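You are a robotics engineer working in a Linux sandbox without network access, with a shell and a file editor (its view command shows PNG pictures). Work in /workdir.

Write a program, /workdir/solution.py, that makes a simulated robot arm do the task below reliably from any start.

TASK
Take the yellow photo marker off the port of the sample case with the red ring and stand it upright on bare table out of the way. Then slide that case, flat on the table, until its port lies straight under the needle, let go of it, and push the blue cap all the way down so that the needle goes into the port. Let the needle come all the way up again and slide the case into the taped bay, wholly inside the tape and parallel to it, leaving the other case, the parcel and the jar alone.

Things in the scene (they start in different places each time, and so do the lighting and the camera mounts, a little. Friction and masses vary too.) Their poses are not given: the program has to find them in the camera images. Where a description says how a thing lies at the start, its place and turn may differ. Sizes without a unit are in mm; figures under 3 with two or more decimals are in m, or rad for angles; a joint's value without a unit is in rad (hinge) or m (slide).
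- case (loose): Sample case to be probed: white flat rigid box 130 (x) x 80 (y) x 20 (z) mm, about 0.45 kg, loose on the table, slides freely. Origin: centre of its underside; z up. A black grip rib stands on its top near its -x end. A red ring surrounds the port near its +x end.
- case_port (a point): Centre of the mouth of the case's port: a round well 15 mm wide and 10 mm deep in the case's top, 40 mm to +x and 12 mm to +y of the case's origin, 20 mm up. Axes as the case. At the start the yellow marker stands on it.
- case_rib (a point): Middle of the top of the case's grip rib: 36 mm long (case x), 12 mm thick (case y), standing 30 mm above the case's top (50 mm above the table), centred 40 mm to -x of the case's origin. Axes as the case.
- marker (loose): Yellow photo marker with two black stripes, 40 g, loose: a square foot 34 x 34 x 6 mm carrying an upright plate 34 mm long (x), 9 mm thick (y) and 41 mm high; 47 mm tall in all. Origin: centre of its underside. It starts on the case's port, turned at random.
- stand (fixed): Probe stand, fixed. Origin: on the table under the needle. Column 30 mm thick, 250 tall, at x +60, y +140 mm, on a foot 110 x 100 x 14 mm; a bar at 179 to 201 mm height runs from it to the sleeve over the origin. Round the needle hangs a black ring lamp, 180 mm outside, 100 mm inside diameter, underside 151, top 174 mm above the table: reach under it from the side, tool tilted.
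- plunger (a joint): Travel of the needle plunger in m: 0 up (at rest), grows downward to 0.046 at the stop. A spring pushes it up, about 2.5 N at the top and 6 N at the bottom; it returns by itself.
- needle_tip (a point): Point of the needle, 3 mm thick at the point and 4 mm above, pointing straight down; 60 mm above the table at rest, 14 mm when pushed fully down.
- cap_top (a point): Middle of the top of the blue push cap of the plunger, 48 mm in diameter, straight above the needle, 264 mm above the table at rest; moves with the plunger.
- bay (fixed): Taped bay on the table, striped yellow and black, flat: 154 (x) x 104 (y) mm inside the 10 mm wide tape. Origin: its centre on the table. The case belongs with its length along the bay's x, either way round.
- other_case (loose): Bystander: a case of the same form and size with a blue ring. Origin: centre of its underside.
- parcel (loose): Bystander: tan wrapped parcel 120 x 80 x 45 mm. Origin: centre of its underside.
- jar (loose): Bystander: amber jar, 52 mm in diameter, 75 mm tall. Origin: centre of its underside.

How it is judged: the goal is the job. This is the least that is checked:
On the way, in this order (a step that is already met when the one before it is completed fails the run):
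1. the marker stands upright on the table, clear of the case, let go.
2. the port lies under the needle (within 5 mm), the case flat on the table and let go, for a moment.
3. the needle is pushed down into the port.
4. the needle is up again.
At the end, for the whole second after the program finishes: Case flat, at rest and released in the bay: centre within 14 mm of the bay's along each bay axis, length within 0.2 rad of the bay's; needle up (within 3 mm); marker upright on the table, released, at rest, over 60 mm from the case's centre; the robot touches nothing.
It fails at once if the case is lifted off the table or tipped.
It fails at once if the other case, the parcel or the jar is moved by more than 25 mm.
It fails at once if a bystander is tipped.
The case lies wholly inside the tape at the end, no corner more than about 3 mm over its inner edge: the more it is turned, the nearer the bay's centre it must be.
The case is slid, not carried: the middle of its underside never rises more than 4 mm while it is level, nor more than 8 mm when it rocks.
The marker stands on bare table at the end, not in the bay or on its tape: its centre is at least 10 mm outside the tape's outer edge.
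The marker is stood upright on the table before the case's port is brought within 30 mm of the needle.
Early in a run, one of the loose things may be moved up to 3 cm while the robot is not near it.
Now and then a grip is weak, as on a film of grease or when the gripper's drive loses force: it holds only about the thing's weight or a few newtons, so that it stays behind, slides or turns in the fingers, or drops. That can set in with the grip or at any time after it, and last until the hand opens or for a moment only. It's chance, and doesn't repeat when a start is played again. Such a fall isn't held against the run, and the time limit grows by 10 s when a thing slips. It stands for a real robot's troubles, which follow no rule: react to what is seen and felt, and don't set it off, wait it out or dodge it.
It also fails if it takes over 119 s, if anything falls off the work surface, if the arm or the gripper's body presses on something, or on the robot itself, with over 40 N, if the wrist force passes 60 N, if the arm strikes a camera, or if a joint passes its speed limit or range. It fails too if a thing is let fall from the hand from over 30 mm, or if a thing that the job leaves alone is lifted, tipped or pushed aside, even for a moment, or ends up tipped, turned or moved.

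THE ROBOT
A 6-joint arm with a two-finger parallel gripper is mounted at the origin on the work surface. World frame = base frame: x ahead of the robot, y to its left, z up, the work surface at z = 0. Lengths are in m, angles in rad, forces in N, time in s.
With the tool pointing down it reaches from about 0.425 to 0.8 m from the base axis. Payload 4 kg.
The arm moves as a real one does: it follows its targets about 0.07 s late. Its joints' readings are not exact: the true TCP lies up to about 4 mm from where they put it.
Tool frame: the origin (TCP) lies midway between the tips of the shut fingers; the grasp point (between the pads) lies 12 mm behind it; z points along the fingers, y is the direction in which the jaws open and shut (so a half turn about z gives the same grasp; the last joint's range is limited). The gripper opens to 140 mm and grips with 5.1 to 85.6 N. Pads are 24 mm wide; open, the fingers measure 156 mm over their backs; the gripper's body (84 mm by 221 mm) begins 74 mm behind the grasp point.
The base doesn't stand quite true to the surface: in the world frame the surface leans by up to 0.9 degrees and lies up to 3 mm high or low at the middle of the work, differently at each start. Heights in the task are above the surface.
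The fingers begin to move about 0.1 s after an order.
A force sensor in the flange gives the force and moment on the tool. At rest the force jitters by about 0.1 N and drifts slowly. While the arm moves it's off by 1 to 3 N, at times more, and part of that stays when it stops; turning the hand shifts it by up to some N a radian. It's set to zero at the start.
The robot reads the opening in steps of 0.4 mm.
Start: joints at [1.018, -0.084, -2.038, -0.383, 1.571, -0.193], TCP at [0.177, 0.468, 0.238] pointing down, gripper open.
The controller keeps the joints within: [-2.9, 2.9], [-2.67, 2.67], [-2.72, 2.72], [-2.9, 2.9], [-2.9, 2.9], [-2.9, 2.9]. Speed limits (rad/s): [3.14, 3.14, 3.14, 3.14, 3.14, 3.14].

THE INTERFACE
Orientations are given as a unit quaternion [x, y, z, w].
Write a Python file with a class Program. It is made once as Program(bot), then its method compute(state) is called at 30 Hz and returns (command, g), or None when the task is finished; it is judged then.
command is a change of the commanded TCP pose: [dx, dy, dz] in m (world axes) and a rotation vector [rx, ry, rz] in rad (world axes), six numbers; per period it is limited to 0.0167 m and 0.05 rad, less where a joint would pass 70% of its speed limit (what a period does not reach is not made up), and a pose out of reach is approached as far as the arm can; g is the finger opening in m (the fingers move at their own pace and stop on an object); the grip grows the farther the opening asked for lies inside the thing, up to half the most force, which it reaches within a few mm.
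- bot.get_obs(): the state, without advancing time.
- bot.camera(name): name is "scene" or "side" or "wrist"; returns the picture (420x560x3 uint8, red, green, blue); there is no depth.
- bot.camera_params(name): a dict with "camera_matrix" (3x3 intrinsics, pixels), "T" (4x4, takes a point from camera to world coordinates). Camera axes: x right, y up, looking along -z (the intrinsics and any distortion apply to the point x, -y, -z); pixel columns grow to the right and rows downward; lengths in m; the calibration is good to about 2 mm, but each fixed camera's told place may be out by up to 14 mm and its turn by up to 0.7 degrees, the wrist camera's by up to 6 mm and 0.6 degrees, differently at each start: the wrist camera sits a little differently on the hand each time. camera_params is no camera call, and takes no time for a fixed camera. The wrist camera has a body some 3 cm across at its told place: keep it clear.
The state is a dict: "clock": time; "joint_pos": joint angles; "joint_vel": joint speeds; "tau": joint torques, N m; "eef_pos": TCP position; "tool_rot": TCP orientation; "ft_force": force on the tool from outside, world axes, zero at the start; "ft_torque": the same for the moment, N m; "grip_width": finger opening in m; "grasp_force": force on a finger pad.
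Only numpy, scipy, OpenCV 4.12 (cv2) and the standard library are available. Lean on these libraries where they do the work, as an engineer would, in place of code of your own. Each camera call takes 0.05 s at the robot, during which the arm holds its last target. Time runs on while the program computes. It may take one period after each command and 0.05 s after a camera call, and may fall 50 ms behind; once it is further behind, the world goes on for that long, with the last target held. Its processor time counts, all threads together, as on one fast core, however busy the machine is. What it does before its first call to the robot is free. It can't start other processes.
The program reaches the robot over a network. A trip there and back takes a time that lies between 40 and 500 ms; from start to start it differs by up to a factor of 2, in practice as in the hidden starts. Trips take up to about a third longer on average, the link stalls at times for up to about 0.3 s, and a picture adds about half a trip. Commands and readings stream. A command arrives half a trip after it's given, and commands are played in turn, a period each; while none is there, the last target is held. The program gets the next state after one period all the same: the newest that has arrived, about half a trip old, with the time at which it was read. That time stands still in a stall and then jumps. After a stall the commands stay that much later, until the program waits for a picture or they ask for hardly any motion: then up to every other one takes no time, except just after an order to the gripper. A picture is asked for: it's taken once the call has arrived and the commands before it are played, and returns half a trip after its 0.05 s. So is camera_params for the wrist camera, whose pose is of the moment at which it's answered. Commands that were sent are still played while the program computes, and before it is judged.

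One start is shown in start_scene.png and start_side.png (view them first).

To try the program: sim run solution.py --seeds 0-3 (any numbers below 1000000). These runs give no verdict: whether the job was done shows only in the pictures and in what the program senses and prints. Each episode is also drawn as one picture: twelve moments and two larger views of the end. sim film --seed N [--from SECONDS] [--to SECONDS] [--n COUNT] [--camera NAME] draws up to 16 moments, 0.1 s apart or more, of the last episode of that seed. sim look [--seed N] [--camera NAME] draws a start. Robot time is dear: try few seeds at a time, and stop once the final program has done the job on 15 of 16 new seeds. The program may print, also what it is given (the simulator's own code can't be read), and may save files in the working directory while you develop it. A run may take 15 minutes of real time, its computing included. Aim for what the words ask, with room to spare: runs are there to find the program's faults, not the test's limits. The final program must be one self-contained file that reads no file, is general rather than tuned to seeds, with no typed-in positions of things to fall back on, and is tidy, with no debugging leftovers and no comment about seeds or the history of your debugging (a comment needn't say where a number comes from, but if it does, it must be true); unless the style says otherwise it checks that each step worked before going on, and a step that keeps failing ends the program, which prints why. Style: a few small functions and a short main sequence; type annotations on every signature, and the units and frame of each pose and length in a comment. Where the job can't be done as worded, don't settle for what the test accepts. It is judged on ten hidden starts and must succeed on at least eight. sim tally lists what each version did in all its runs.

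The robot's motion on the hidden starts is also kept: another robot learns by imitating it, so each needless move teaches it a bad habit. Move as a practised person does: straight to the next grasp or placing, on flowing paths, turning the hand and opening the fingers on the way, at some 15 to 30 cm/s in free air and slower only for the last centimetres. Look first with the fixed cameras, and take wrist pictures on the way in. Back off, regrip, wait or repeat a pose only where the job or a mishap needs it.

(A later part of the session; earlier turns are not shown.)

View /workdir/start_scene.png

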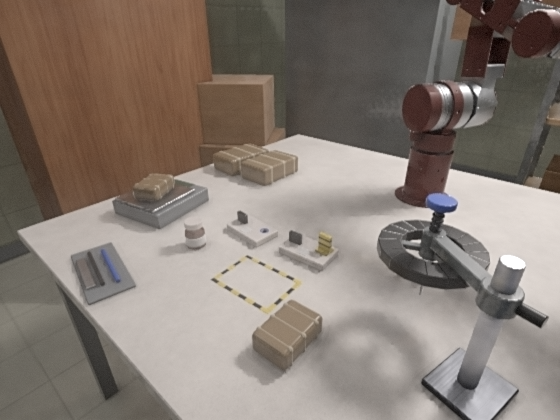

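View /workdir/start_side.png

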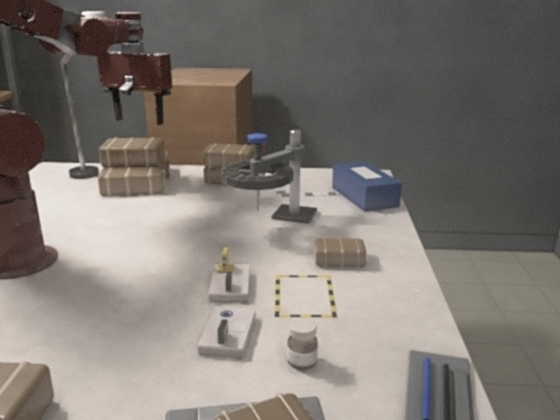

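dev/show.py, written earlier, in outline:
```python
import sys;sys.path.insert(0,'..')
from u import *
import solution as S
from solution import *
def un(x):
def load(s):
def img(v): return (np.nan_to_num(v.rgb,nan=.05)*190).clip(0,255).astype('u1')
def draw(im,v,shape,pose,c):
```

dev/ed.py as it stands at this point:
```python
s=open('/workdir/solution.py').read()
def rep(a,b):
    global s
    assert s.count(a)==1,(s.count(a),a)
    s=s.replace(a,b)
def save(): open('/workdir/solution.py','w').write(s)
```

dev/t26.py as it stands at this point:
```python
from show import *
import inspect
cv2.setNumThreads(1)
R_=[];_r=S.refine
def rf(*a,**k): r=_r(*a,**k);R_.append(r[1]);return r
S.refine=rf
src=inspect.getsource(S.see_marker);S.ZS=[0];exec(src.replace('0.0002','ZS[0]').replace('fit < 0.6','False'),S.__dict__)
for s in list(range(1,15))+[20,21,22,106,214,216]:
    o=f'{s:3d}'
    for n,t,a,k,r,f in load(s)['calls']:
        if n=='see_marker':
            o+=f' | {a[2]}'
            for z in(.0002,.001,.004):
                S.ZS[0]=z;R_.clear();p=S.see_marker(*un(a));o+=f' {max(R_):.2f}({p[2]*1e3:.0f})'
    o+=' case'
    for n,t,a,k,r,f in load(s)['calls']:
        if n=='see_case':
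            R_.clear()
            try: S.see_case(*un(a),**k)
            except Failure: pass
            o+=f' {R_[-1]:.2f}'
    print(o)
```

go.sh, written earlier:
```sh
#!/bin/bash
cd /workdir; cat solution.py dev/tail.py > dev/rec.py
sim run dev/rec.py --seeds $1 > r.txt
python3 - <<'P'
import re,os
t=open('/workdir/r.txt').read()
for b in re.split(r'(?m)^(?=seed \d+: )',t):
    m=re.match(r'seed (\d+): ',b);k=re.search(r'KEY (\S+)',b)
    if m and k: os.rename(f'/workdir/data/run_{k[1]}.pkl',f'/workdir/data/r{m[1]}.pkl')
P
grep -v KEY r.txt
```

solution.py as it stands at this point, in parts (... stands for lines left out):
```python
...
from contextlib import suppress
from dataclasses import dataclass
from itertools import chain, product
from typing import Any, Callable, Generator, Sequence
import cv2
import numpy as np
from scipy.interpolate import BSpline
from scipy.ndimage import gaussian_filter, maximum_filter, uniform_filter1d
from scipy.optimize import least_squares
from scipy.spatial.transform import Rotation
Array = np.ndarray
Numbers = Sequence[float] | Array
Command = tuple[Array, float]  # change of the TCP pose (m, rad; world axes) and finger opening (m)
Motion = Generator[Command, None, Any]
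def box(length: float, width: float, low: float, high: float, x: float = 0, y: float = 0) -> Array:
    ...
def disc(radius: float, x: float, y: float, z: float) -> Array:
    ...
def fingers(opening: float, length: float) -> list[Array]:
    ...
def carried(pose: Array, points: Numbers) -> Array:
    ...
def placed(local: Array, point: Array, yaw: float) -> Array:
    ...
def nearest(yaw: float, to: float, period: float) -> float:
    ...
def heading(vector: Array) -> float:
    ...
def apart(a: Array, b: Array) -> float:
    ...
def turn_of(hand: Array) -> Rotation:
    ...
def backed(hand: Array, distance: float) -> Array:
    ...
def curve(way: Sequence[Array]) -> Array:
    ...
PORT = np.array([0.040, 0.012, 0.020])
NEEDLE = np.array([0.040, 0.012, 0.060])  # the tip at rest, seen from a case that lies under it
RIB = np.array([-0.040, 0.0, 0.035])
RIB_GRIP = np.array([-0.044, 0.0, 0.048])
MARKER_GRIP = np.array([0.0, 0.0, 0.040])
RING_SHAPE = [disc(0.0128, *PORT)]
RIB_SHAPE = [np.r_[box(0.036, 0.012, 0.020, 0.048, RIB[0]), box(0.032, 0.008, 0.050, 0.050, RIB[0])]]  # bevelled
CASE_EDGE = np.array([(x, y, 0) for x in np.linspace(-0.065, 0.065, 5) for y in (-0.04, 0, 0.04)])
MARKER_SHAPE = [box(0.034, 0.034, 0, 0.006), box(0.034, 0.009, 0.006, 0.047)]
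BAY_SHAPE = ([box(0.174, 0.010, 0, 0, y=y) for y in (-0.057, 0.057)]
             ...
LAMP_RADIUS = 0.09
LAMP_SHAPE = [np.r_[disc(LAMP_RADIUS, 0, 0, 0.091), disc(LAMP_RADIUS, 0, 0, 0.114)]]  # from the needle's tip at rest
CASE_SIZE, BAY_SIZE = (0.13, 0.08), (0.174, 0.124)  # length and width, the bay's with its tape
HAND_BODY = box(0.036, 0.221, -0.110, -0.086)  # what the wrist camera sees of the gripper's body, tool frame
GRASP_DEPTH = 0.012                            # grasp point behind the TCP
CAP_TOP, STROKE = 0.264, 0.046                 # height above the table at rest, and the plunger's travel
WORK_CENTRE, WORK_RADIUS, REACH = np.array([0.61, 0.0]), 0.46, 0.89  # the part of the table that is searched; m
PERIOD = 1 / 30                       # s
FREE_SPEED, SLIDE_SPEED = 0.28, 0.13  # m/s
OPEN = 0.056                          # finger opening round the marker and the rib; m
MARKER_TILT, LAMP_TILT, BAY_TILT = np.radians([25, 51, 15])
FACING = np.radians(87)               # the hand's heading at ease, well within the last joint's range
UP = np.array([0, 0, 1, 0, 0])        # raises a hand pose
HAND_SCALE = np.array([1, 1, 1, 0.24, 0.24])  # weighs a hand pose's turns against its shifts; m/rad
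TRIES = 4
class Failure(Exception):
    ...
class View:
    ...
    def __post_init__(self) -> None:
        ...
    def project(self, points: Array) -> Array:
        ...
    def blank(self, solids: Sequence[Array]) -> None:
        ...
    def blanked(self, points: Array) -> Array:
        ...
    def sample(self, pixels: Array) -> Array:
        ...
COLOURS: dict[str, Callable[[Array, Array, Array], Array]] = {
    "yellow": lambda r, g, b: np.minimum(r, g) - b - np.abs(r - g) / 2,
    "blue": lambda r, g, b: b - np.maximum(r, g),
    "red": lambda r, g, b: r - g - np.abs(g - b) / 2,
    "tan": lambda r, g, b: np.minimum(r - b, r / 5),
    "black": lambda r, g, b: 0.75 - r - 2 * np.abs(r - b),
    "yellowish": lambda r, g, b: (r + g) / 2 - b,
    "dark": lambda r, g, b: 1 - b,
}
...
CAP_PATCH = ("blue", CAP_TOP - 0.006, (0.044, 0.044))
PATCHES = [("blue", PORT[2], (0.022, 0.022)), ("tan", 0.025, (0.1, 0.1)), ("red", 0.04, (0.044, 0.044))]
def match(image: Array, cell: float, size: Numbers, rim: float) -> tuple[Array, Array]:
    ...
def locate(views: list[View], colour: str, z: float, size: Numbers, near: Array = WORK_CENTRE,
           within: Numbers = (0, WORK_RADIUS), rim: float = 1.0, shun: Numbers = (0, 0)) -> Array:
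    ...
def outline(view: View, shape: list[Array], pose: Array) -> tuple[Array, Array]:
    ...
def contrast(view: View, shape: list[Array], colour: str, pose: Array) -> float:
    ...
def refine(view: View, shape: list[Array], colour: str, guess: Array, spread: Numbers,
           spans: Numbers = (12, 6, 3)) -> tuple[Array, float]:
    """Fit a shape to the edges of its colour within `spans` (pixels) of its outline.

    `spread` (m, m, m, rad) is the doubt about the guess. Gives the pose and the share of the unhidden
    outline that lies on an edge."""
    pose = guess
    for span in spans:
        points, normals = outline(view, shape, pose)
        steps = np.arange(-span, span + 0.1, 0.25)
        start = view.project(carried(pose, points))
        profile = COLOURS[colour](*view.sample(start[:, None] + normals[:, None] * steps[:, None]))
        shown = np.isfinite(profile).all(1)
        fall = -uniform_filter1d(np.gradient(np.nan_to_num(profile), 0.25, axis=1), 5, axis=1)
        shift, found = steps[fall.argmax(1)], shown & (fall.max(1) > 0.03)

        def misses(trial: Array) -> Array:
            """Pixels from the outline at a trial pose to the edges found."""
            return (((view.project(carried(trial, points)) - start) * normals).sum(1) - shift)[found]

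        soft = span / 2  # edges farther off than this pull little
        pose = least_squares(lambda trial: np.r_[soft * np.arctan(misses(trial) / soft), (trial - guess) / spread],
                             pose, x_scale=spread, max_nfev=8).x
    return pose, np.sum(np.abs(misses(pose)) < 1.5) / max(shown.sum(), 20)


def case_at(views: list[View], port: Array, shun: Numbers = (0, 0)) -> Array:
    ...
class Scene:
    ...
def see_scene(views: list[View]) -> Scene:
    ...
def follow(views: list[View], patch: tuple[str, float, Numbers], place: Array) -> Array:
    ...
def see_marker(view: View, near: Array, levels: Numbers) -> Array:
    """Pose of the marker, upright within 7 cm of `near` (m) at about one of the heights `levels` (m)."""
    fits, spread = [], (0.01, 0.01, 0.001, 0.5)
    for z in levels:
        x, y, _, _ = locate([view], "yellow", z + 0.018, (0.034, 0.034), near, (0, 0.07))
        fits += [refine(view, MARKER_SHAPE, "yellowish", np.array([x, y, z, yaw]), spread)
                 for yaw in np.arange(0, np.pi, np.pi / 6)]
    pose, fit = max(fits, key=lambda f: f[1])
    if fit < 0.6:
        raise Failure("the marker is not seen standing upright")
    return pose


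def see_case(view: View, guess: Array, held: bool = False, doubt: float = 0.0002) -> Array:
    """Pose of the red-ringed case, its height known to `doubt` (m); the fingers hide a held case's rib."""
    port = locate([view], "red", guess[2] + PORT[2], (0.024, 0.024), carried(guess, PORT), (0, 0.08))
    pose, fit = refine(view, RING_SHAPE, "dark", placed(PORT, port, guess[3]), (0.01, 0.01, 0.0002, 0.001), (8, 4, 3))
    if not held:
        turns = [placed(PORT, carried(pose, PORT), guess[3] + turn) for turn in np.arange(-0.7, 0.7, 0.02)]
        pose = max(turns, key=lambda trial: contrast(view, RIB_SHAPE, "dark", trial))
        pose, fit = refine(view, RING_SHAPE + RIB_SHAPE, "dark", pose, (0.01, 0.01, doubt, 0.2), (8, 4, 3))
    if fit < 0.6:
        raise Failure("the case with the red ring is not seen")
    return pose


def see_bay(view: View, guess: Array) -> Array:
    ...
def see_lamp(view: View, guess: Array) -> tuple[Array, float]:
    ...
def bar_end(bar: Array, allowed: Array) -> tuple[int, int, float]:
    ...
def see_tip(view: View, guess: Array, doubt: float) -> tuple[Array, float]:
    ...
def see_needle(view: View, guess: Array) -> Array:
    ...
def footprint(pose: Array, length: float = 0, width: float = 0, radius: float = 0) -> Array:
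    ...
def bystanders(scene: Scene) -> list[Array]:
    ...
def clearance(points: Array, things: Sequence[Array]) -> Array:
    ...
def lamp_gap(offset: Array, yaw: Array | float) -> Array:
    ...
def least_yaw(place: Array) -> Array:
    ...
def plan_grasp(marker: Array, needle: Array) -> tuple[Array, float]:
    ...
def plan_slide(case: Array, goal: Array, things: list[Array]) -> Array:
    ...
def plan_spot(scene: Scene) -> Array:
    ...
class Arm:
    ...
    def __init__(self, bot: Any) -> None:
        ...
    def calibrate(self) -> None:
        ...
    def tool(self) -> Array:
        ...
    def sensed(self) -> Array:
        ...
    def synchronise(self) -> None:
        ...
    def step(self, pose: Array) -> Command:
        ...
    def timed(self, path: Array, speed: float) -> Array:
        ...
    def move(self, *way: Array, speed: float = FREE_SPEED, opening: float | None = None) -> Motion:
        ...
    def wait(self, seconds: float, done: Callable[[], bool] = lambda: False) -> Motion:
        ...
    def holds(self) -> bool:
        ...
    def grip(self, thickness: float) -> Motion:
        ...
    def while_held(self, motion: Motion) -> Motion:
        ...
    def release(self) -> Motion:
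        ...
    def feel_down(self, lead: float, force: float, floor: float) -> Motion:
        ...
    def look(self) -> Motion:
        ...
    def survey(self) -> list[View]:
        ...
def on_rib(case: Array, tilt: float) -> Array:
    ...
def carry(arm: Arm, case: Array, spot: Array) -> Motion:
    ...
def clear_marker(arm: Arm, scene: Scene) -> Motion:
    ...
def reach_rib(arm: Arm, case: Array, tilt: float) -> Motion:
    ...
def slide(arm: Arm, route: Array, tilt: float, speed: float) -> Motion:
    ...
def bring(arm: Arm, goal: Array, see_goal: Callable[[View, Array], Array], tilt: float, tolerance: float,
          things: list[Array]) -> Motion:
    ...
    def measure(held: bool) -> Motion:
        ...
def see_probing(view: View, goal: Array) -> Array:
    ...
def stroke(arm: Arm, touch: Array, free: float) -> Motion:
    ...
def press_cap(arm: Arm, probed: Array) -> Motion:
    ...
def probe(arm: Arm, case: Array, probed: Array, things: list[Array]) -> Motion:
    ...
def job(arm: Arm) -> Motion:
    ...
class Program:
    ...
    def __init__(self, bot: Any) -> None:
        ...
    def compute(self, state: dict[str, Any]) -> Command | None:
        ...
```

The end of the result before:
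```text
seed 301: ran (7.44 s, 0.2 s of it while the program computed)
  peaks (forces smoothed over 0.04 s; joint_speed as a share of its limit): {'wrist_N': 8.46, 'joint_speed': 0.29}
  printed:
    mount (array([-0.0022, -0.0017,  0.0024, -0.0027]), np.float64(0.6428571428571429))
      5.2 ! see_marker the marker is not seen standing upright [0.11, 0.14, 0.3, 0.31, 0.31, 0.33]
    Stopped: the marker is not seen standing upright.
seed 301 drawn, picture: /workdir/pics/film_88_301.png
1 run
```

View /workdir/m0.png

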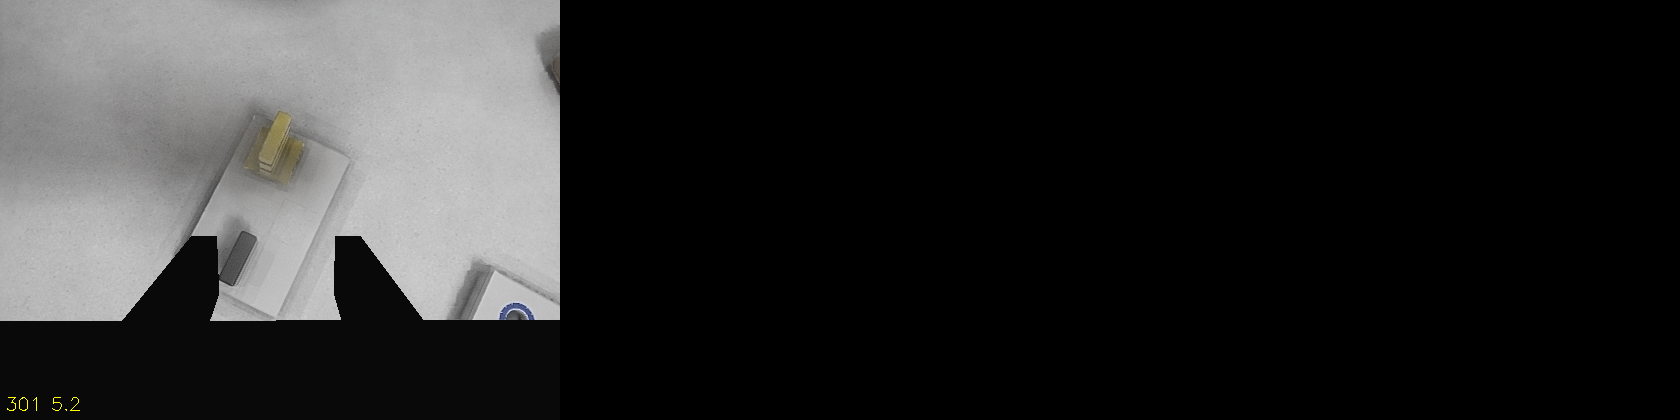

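```bash
cd /workdir/dev && cat > t27.py <<'E'
from show import *
out=[]
for s in (301,9,2,3):
    n,t,a,k,r,f=[c for c in load(s)['calls'] if c[0]=='see_marker'][0]
    v,near,lv=un(a);c=v.project(np.r_[near[:2],.04] if r is None else r[:3]+(0,0,.02)).astype(int);w=np.nan_to_num(v.rgb[c[1]-55:c[1]+55,c[0]-55:c[0]+55]);r_,g,b=np.moveaxis(w,-1,0)
    y=(r_+g)/2-b
    for m in (w*190,y*600+40,y/(w.max(2)+.15)*500+40,(1-b)*250):
        m=m if m.ndim==3 else np.dstack([m]*3)
        out.append(cv2.resize(m.clip(0,255).astype('u1'),None,fx=4,fy=4,interpolation=cv2.INTER_NEAREST))
    print(s,np.percentile(y,[5,50,90,97]))
sheet(out,4)
E
python3 t27.py
```

View /workdir/m0.png

```text
301 [0.     0.0104 0.1534 0.2454]
9 [-0.0241  0.0032  0.2093  0.3148]
2 [0.     0.0093 0.2635 0.4   ]
3 [-0.0005  0.0066  0.3603  0.3937]
```

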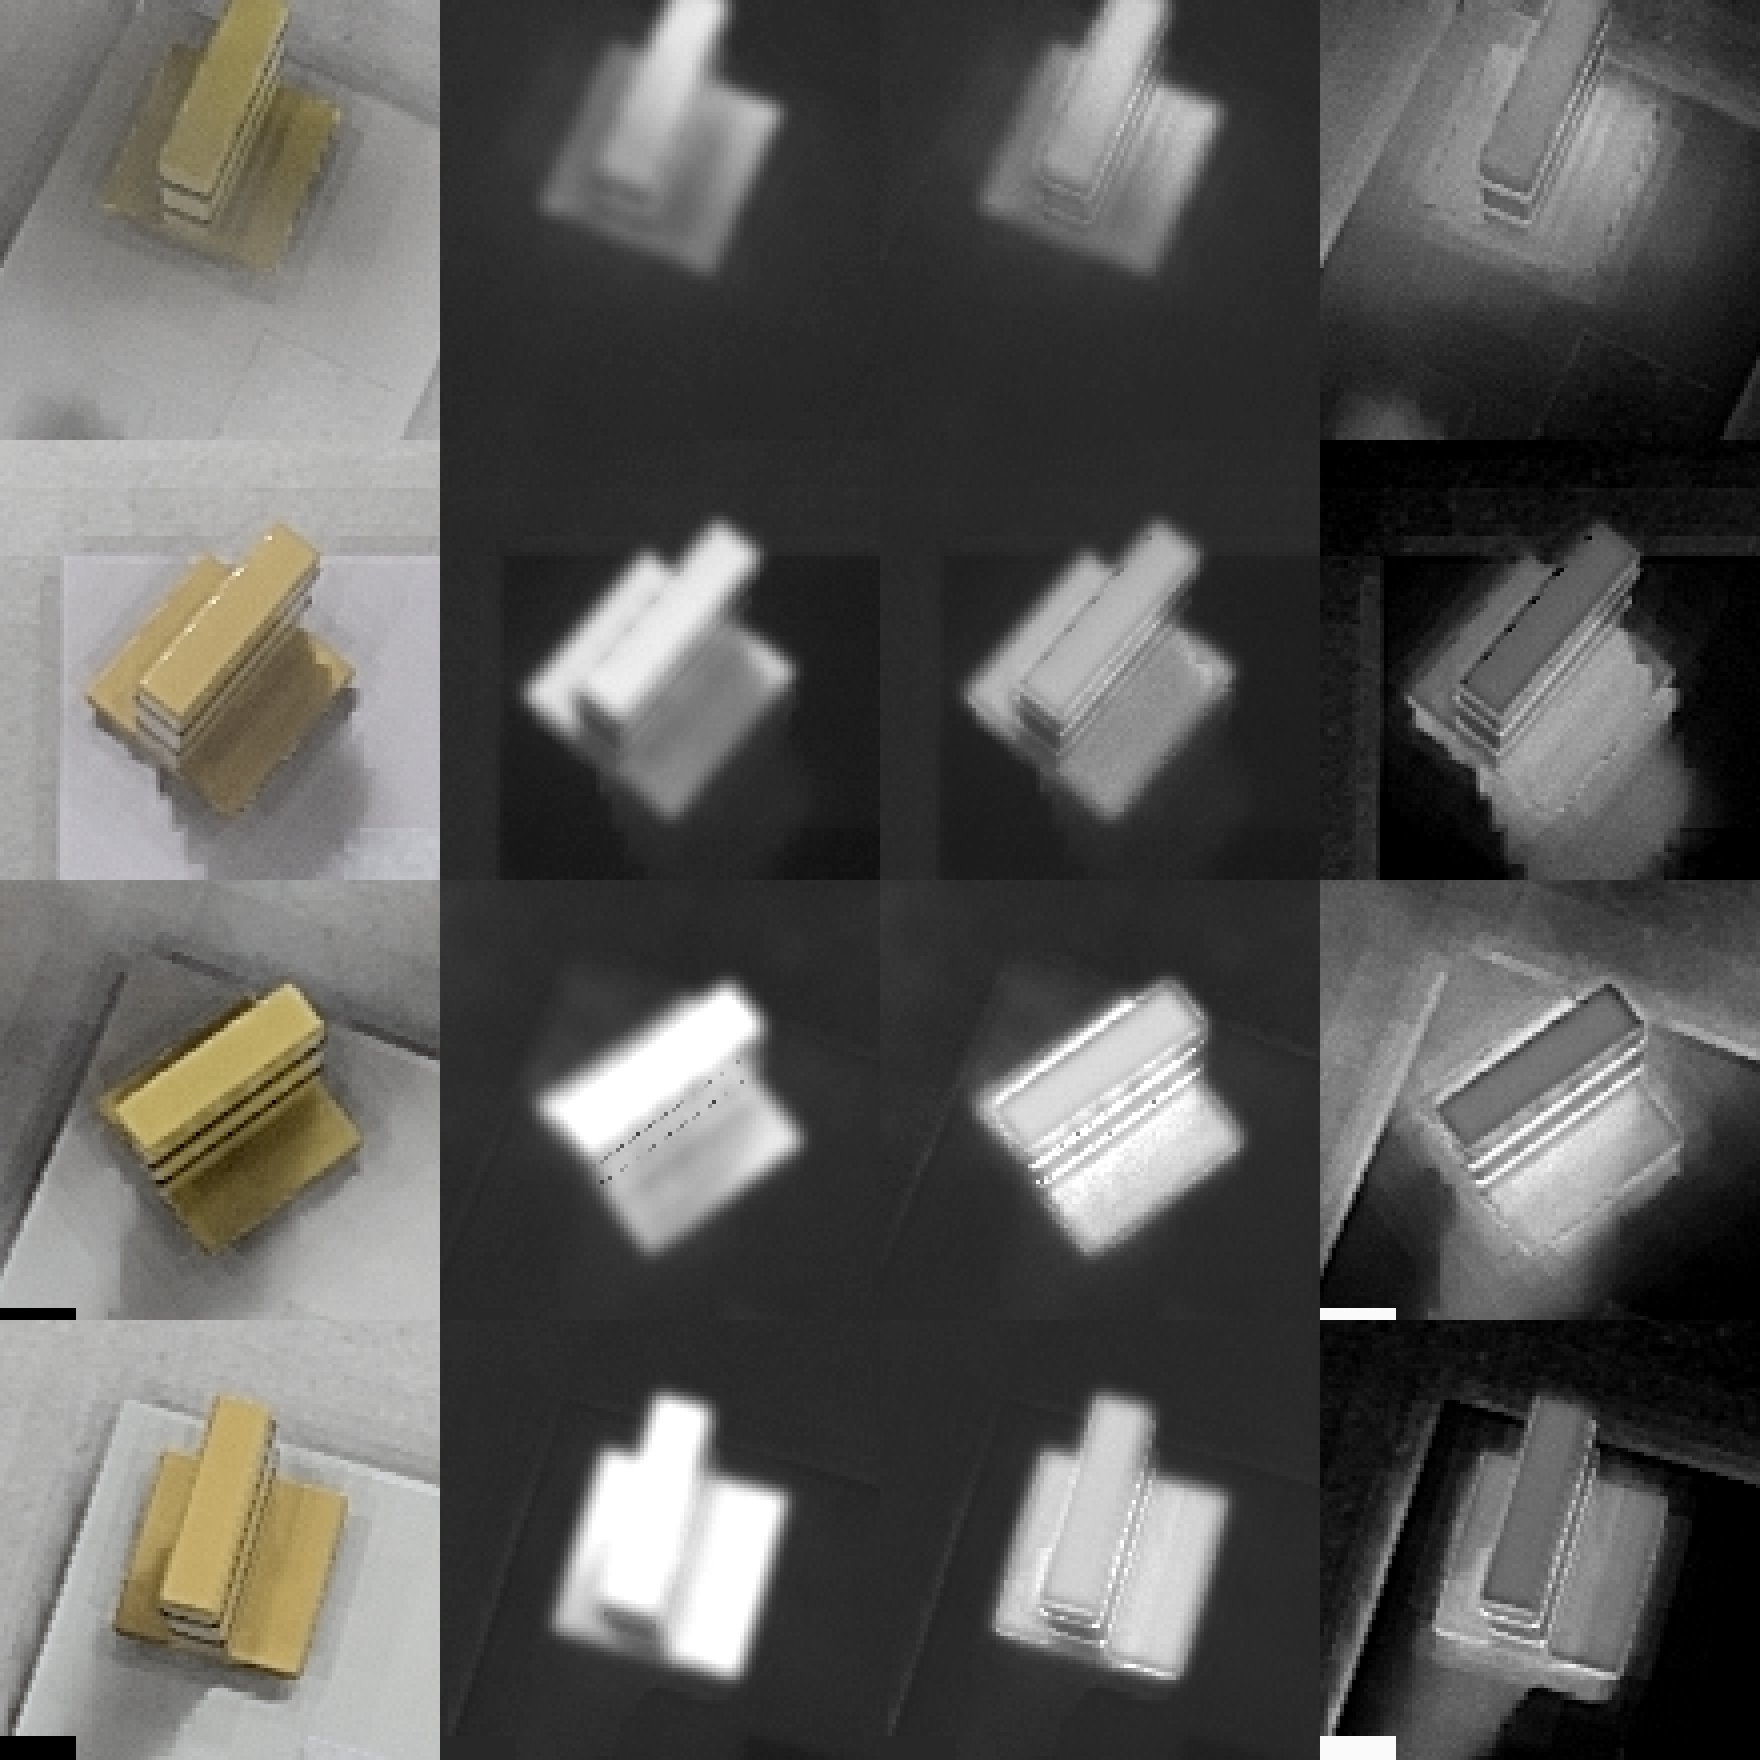

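```bash
cd /workdir/dev && python3 - <<'E'
import ed
from ed import rep,save
rep('''           spans: Numbers = (12, 6, 3)) -> tuple[Array, float]:
    """Fit a shape to the edges of its colour within `spans` (pixels) of its outline.
''','''           spans: Numbers = (12, 6, 3), faint: float = 0.03) -> tuple[Array, float]:
    """Fit a shape to the edges of its colour, steeper than `faint` per pixel, within `spans` (pixels) of its outline.
''')
rep('(fall.max(1) > 0.03)','(fall.max(1) > faint)')
rep('''np.array([x, y, z, yaw]), spread)''','''np.array([x, y, z, yaw]), spread, faint=0.007)''')
save()
E
cat > t26.py <<'E'
from show import *
import inspect
cv2.setNumThreads(1)
R_=[];_r=S.refine
def rf(*a,**k): r=_r(*a,**k);R_.append(r);return r
S.refine=rf
src=inspect.getsource(S.see_marker);S.ZS=[0];exec(src.replace('faint=0.007','faint=ZS[0]').replace('fit < 0.6','False'),S.__dict__)
for s in [301]+list(range(1,15))+[20,21,22,106,214,216]:
    o=f'{s:3d}'
    for n,t,a,k,r,f in load(s)['calls']:
        if n=='see_marker':
            o+=' |';ps=[]
            for z in(.03,.007):
                S.ZS[0]=z;R_.clear();p=S.see_marker(*un(a));ps.append(p);o+=f' {max(x[1] for x in R_):.2f}'
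            wrong=[x[1] for x in R_ if abs(nearest(x[0][3],p[3],np.pi)-p[3])>.15 or np.linalg.norm((x[0]-p)[:3])>.005]
            d=ps[1]-ps[0];o+=f' wrong {max(wrong,default=0):.2f} d {np.linalg.norm(d[:3])*1e3:.1f}mm {np.degrees(nearest(d[3],0,np.pi)):.0f}deg'
    print(o)
E
python3 t26.py
```

```text
301 | 0.33 0.86 wrong 0.58 d 1.1mm -0deg
  1 | 0.94 1.00 wrong 0.50 d 0.1mm 0deg | 0.81 0.98 wrong 0.65 d 0.8mm -1deg
  2 | 0.76 0.76 wrong 0.57 d 0.1mm 0deg | 0.92 0.95 wrong 0.60 d 0.0mm -0deg
  3 | 0.75 0.84 wrong 0.69 d 0.2mm 0deg | 0.86 0.89 wrong 0.41 d 0.1mm 0deg
  4 | 0.96 0.96 wrong 0.42 d 0.1mm 0deg | 0.91 0.96 wrong 0.61 d 0.3mm -1deg
  5 | 0.86 0.91 wrong 0.67 d 0.0mm 0deg | 0.96 0.98 wrong 0.58 d 0.0mm -0deg
  6 | 0.89 0.94 wrong 0.72 d 0.0mm -0deg | 0.78 0.89 wrong 0.61 d 0.1mm 0deg
  7 | 0.91 0.95 wrong 0.74 d 0.2mm 0deg | 0.98 1.00 wrong 0.60 d 0.0mm -0deg
  8 | 0.95 0.95 wrong 0.70 d 0.1mm -0deg | 0.98 0.98 wrong 0.64 d 0.1mm -0deg
  9 | 0.70 0.93 wrong 0.68 d 0.2mm 0deg | 0.96 1.00 wrong 0.62 d 1.1mm -1deg
 10 | 0.91 0.89 wrong 0.72 d 0.0mm -0deg | 0.86 0.91 wrong 0.64 d 0.1mm 0deg
 11 | 0.86 0.95 wrong 0.72 d 0.1mm -1deg | 0.97 0.98 wrong 0.61 d 0.0mm 0deg
 12 | 0.96 0.96 wrong 0.53 d 0.1mm -0deg | 1.00 1.00 wrong 0.60 d 0.0mm -0deg
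 13 | 0.89 0.98 wrong 0.72 d 0.1mm 0deg | 0.98 1.00 wrong 0.63 d 0.1mm -0deg
 14 | 0.87 0.96 wrong 0.71 d 0.1mm 0deg | 0.93 0.98 wrong 0.61 d 0.8mm -0deg
 20 | 1.00 1.00 wrong 0.54 d 0.0mm -0deg | 0.98 1.00 wrong 0.62 d 0.1mm -0deg
 21 | 1.00 1.00 wrong 0.55 d 0.1mm -0deg | 0.71 0.92 wrong 0.80 d 0.4mm -1deg | 0.93 0.95 wrong 0.77 d 0.1mm 0deg | 0.98 1.00 wrong 0.64 d 0.0mm 0deg
 22 | 0.93 0.95 wrong 0.78 d 0.2mm -0deg | 0.97 0.97 wrong 0.77 d 0.0mm -0deg | 0.97 1.00 wrong 0.61 d 1.4mm -1deg
106 | 0.93 1.00 wrong 0.59 d 0.1mm 0deg | 0.98 1.00 wrong 0.62 d 0.1mm -0deg
214 | 1.00 1.00 wrong 0.69 d 0.0mm 0deg | 0.98 0.98 wrong 0.61 d 0.0mm 0deg
216 | 1.00 0.98 wrong 0.51 d 0.0mm 0deg | 1.00 1.00 wrong 0.60 d 0.1mm -0deg
```

```bash
cd /workdir/dev && python3 - <<'E'
import ed
from ed import rep,save
rep('''    if fit < 0.6:
        raise Failure("the marker is not seen''','''    if fit < (0.8 if 0 in levels else 0.6):  # stricter once it may have fallen over
        raise Failure("the marker is not seen''')
save()
E
awk 'length>120{print FILENAME": "FNR": "length}' ../solution.py; ./go.sh 301 | cut -c1-170; cd ..; md5sum solution.py; sim run solution.py --seeds 400-403
```

```text
seed 301: ran (37.24 s, 0.41 s of it while the program computed)
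  peaks (forces smoothed over 0.04 s; joint_speed as a share of its limit): {'wrist_N': 14.83, 'joint_speed': 0.43}
  printed:
    mount (array([-0.0022, -0.0017,  0.0024, -0.0027]), np.float64(0.6428571428571429))
      5.2 see_marker 0.18s [0.5136 0.0294 0.0191 1.1078] [0.88, 0.86, 0.86, 0.54, 0.33, 0.27]
      5.2 plan_spot 0.05s [0.6836 0.0094] []
      5.2 plan_grasp 0.00s (array([0.5136, 0.0294, 0.0591, 1.1173, 0.4363]), 0.009) []
     10.3 felt True z 36.8
     11.2 see_marker 0.22s [ 0.6848  0.0091 -0.0025  1.5133] [0.89, 0.88, 0.63, 0.3, 0.27, 0.23]
     13.4 see_case 0.13s [ 0.5059 -0.0099 -0.0026  1.0816] [0.95, 0.79]
     17.2 see_case 0.02s [ 0.575   0.11   -0.0043  1.3914] [1.0]
     17.2 see_needle 0.21s [0.577  0.1598 0.0557] [0.55, 0.54, 0.54]
     18.7 see_case 0.15s [ 0.5841  0.1192 -0.0045  1.4336] [1.0, 0.92]
     18.7 see_needle 0.30s [0.5774 0.1612 0.0555] [0.67, 0.62, 0.47]
     23.7 felt True z 230.9
    PRESS 45.9
     32.5 see_case 0.04s [ 0.5328 -0.2554 -0.0064  1.2631] [0.94]
     32.5 see_bay 0.14s [ 0.55   -0.2776 -0.0061  1.2555] [0.46]
     34.2 see_case 0.08s [ 0.5502 -0.278  -0.0067  1.2667] [0.94, 0.82]
     34.2 see_bay 0.11s [ 0.5493 -0.2781 -0.0018  1.2524] [1.0]
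seed 301 drawn, picture: /workdir/pics/film_89_301.png
1 run
70083ddcd4d64bfb941001cb336bd95f  solution.py
seed 400: ran (39.69 s, 0.67 s of it while the program computed)
  peaks (forces smoothed over 0.04 s; joint_speed as a share of its limit): {'wrist_N': 16.38, 'joint_speed': 0.44}
seed 401: ran (33.77 s, 0.59 s of it while the program computed)
  peaks (forces smoothed over 0.04 s; joint_speed as a share of its limit): {'wrist_N': 19.81, 'joint_speed': 0.49}
seed 402: ran (37.2 s, 0.63 s of it while the program computed)
  peaks (forces smoothed over 0.04 s; joint_speed as a share of its limit): {'wrist_N': 20.18, 'joint_speed': 0.39}
seed 403: ran (38.58 s, 0.62 s of it while the program computed)
  peaks (forces smoothed over 0.04 s; joint_speed as a share of its limit): {'wrist_N': 18.69, 'joint_speed': 0.51}
seed 400 drawn, picture: /workdir/pics/film_93_400.png
seed 401 drawn, picture: /workdir/pics/film_93_401.png
seed 402 drawn, picture: /workdir/pics/film_93_402.png
seed 403 drawn, picture: /workdir/pics/film_93_403.png
4 run
```

```bash
cd /workdir/dev && cat > t28.py <<'E'
from show import *
import inspect
cv2.setNumThreads(1)
R_=[];_r=S.refine
def rf(*a,**k): r=_r(*a,**k);R_.append(r);return r
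S.refine=rf
src=inspect.getsource(S.see_bay);S.ZS=[0];exec(src.replace('0.0005','ZS[0]').replace('fit < 0.3','False'),S.__dict__)
for s in [301]+list(range(1,15))+[20,21,22,106,214,216]:
    o=f'{s:3d}';c=[c for c in load(s)['calls'] if c[0]=='see_bay']
    for n,t,a,k,r,f in c[:1]:
        for z,dz in((.0005,0),(.0005,-.005),(.003,0),(.003,-.005)):
            v,g=un(a);S.ZS[0]=z;p=S.see_bay(v,g+(0,0,dz,0));e=p-c[-1][4];o+=f' | {R_[-1][1]:.2f} e{np.hypot(*e[:2])*1e3:.1f} z{e[2]*1e3:.0f} {np.degrees(e[3]):.1f}'
    print(o)
E
python3 t28.py
```

```bash
cd /workdir && cat > dev/ends.py <<'E'
import cv2,glob,sys,numpy as np,os
o=[]
for s in sys.argv[1:]:
    im=cv2.imread(max(glob.glob(f'/workdir/pics/film_*_{s}.png'),key=os.path.getmtime));cv2.putText(im,s,(10,720),0,1,(0,0,255),2);o.append(im)
o+=[im*0]*(len(o)%2)
cv2.imwrite('/workdir/m0.png',np.vstack([np.hstack(o[i:i+2]) for i in range(0,len(o),2)]))
E
python3 dev/ends.py 400 401 402 403
```

View /workdir/m0.png

```text
301 | 0.46 e0.9 z-4 0.2 | 0.48 e3.3 z-9 0.2 | 0.51 e5.7 z9 0.1 | 0.50 e5.9 z-15 0.1
  1 | 0.79 e0.8 z-0 0.1 | 0.78 e0.8 z-1 0.1 | 0.80 e0.9 z0 0.2 | 0.79 e0.8 z0 0.2
  2 | 0.77 e0.9 z1 -0.1 | 0.77 e0.8 z1 -0.0 | 0.77 e0.9 z1 -0.1 | 0.77 e0.9 z1 -0.0
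  3 | 0.62 e0.2 z-1 -0.0 | 0.42 e4.2 z-10 0.1 | 0.62 e0.0 z-0 0.0 | 0.62 e0.0 z-0 -0.0
  4 | 0.73 e1.4 z-1 0.1 | 0.73 e1.4 z-1 0.1 | 0.73 e1.2 z-0 0.1 | 0.74 e1.4 z-0 0.1
  5 | 0.51 e0.5 z-1 -0.3 | 0.52 e3.1 z-5 -0.3 | 0.51 e1.2 z2 -0.3 | 0.54 e7.8 z-14 -0.4
  6 | 0.61 e0.8 z-0 0.2 | 0.62 e0.6 z-1 0.2 | 0.61 e0.8 z-0 0.2 | 0.61 e0.8 z-0 0.2
  7 | 0.61 e0.5 z1 -0.2 | 0.60 e0.7 z-0 -0.2 | 0.61 e0.5 z1 -0.2 | 0.61 e0.5 z0 -0.2
  8 | 0.87 e0.4 z-0 0.1 | 0.86 e0.2 z-1 0.0 | 0.86 e0.5 z0 0.0 | 0.86 e0.5 z0 0.0
  9 | 0.62 e1.4 z-2 0.1 | 0.60 e1.0 z-2 0.0 | 0.61 e1.5 z-1 0.1 | 0.61 e1.5 z-1 0.1
 10 | 0.62 e0.5 z-0 0.0 | 0.58 e0.2 z-1 0.1 | 0.64 e0.6 z0 -0.0 | 0.63 e0.6 z0 -0.0
 11 | 0.84 e1.3 z-1 -0.1 | 0.84 e1.5 z-2 -0.0 | 0.86 e1.3 z-0 -0.1 | 0.86 e1.3 z-0 -0.1
 12 | 0.70 e1.0 z-1 -0.1 | 0.47 e2.8 z-8 -0.1 | 0.70 e1.3 z-0 -0.1 | 0.70 e1.3 z-0 -0.1
 13 | 0.61 e1.0 z-1 -0.1 | 0.60 e0.7 z-1 -0.1 | 0.61 e1.1 z-0 -0.0 | 0.61 e1.1 z-0 -0.0
 14 | 0.78 e1.0 z-1 -0.1 | 0.74 e1.0 z-1 -0.1 | 0.77 e1.1 z-0 -0.1 | 0.77 e1.1 z-0 -0.1
 20 | 0.89 e1.0 z-1 -0.0 | 0.87 e1.0 z-2 -0.0 | 0.89 e1.0 z-0 -0.1 | 0.89 e1.0 z-0 -0.1
 21 | 0.85 e0.5 z-0 0.1 | 0.58 e4.7 z-10 0.0 | 0.86 e1.0 z1 0.1 | 0.87 e1.1 z1 0.1
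 22 | 0.76 e0.5 z-1 0.0 | 0.75 e0.4 z-1 0.1 | 0.76 e0.6 z-0 0.0 | 0.76 e0.6 z-0 0.0
106 | 0.83 e0.3 z-1 -0.1 | 0.81 e0.1 z-1 -0.1 | 0.85 e0.4 z-0 -0.1 | 0.85 e0.4 z-0 -0.1
214 | 0.79 e0.8 z-1 -0.0 | 0.77 e0.6 z-1 -0.1 | 0.79 e1.0 z-0 -0.0 | 0.79 e1.0 z-0 -0.0
216 | 0.77 e0.9 z-1 0.1 | 0.65 e0.4 z-2 0.1 | 0.77 e1.3 z-0 -0.0 | 0.77 e1.3 z-0 0.0
```

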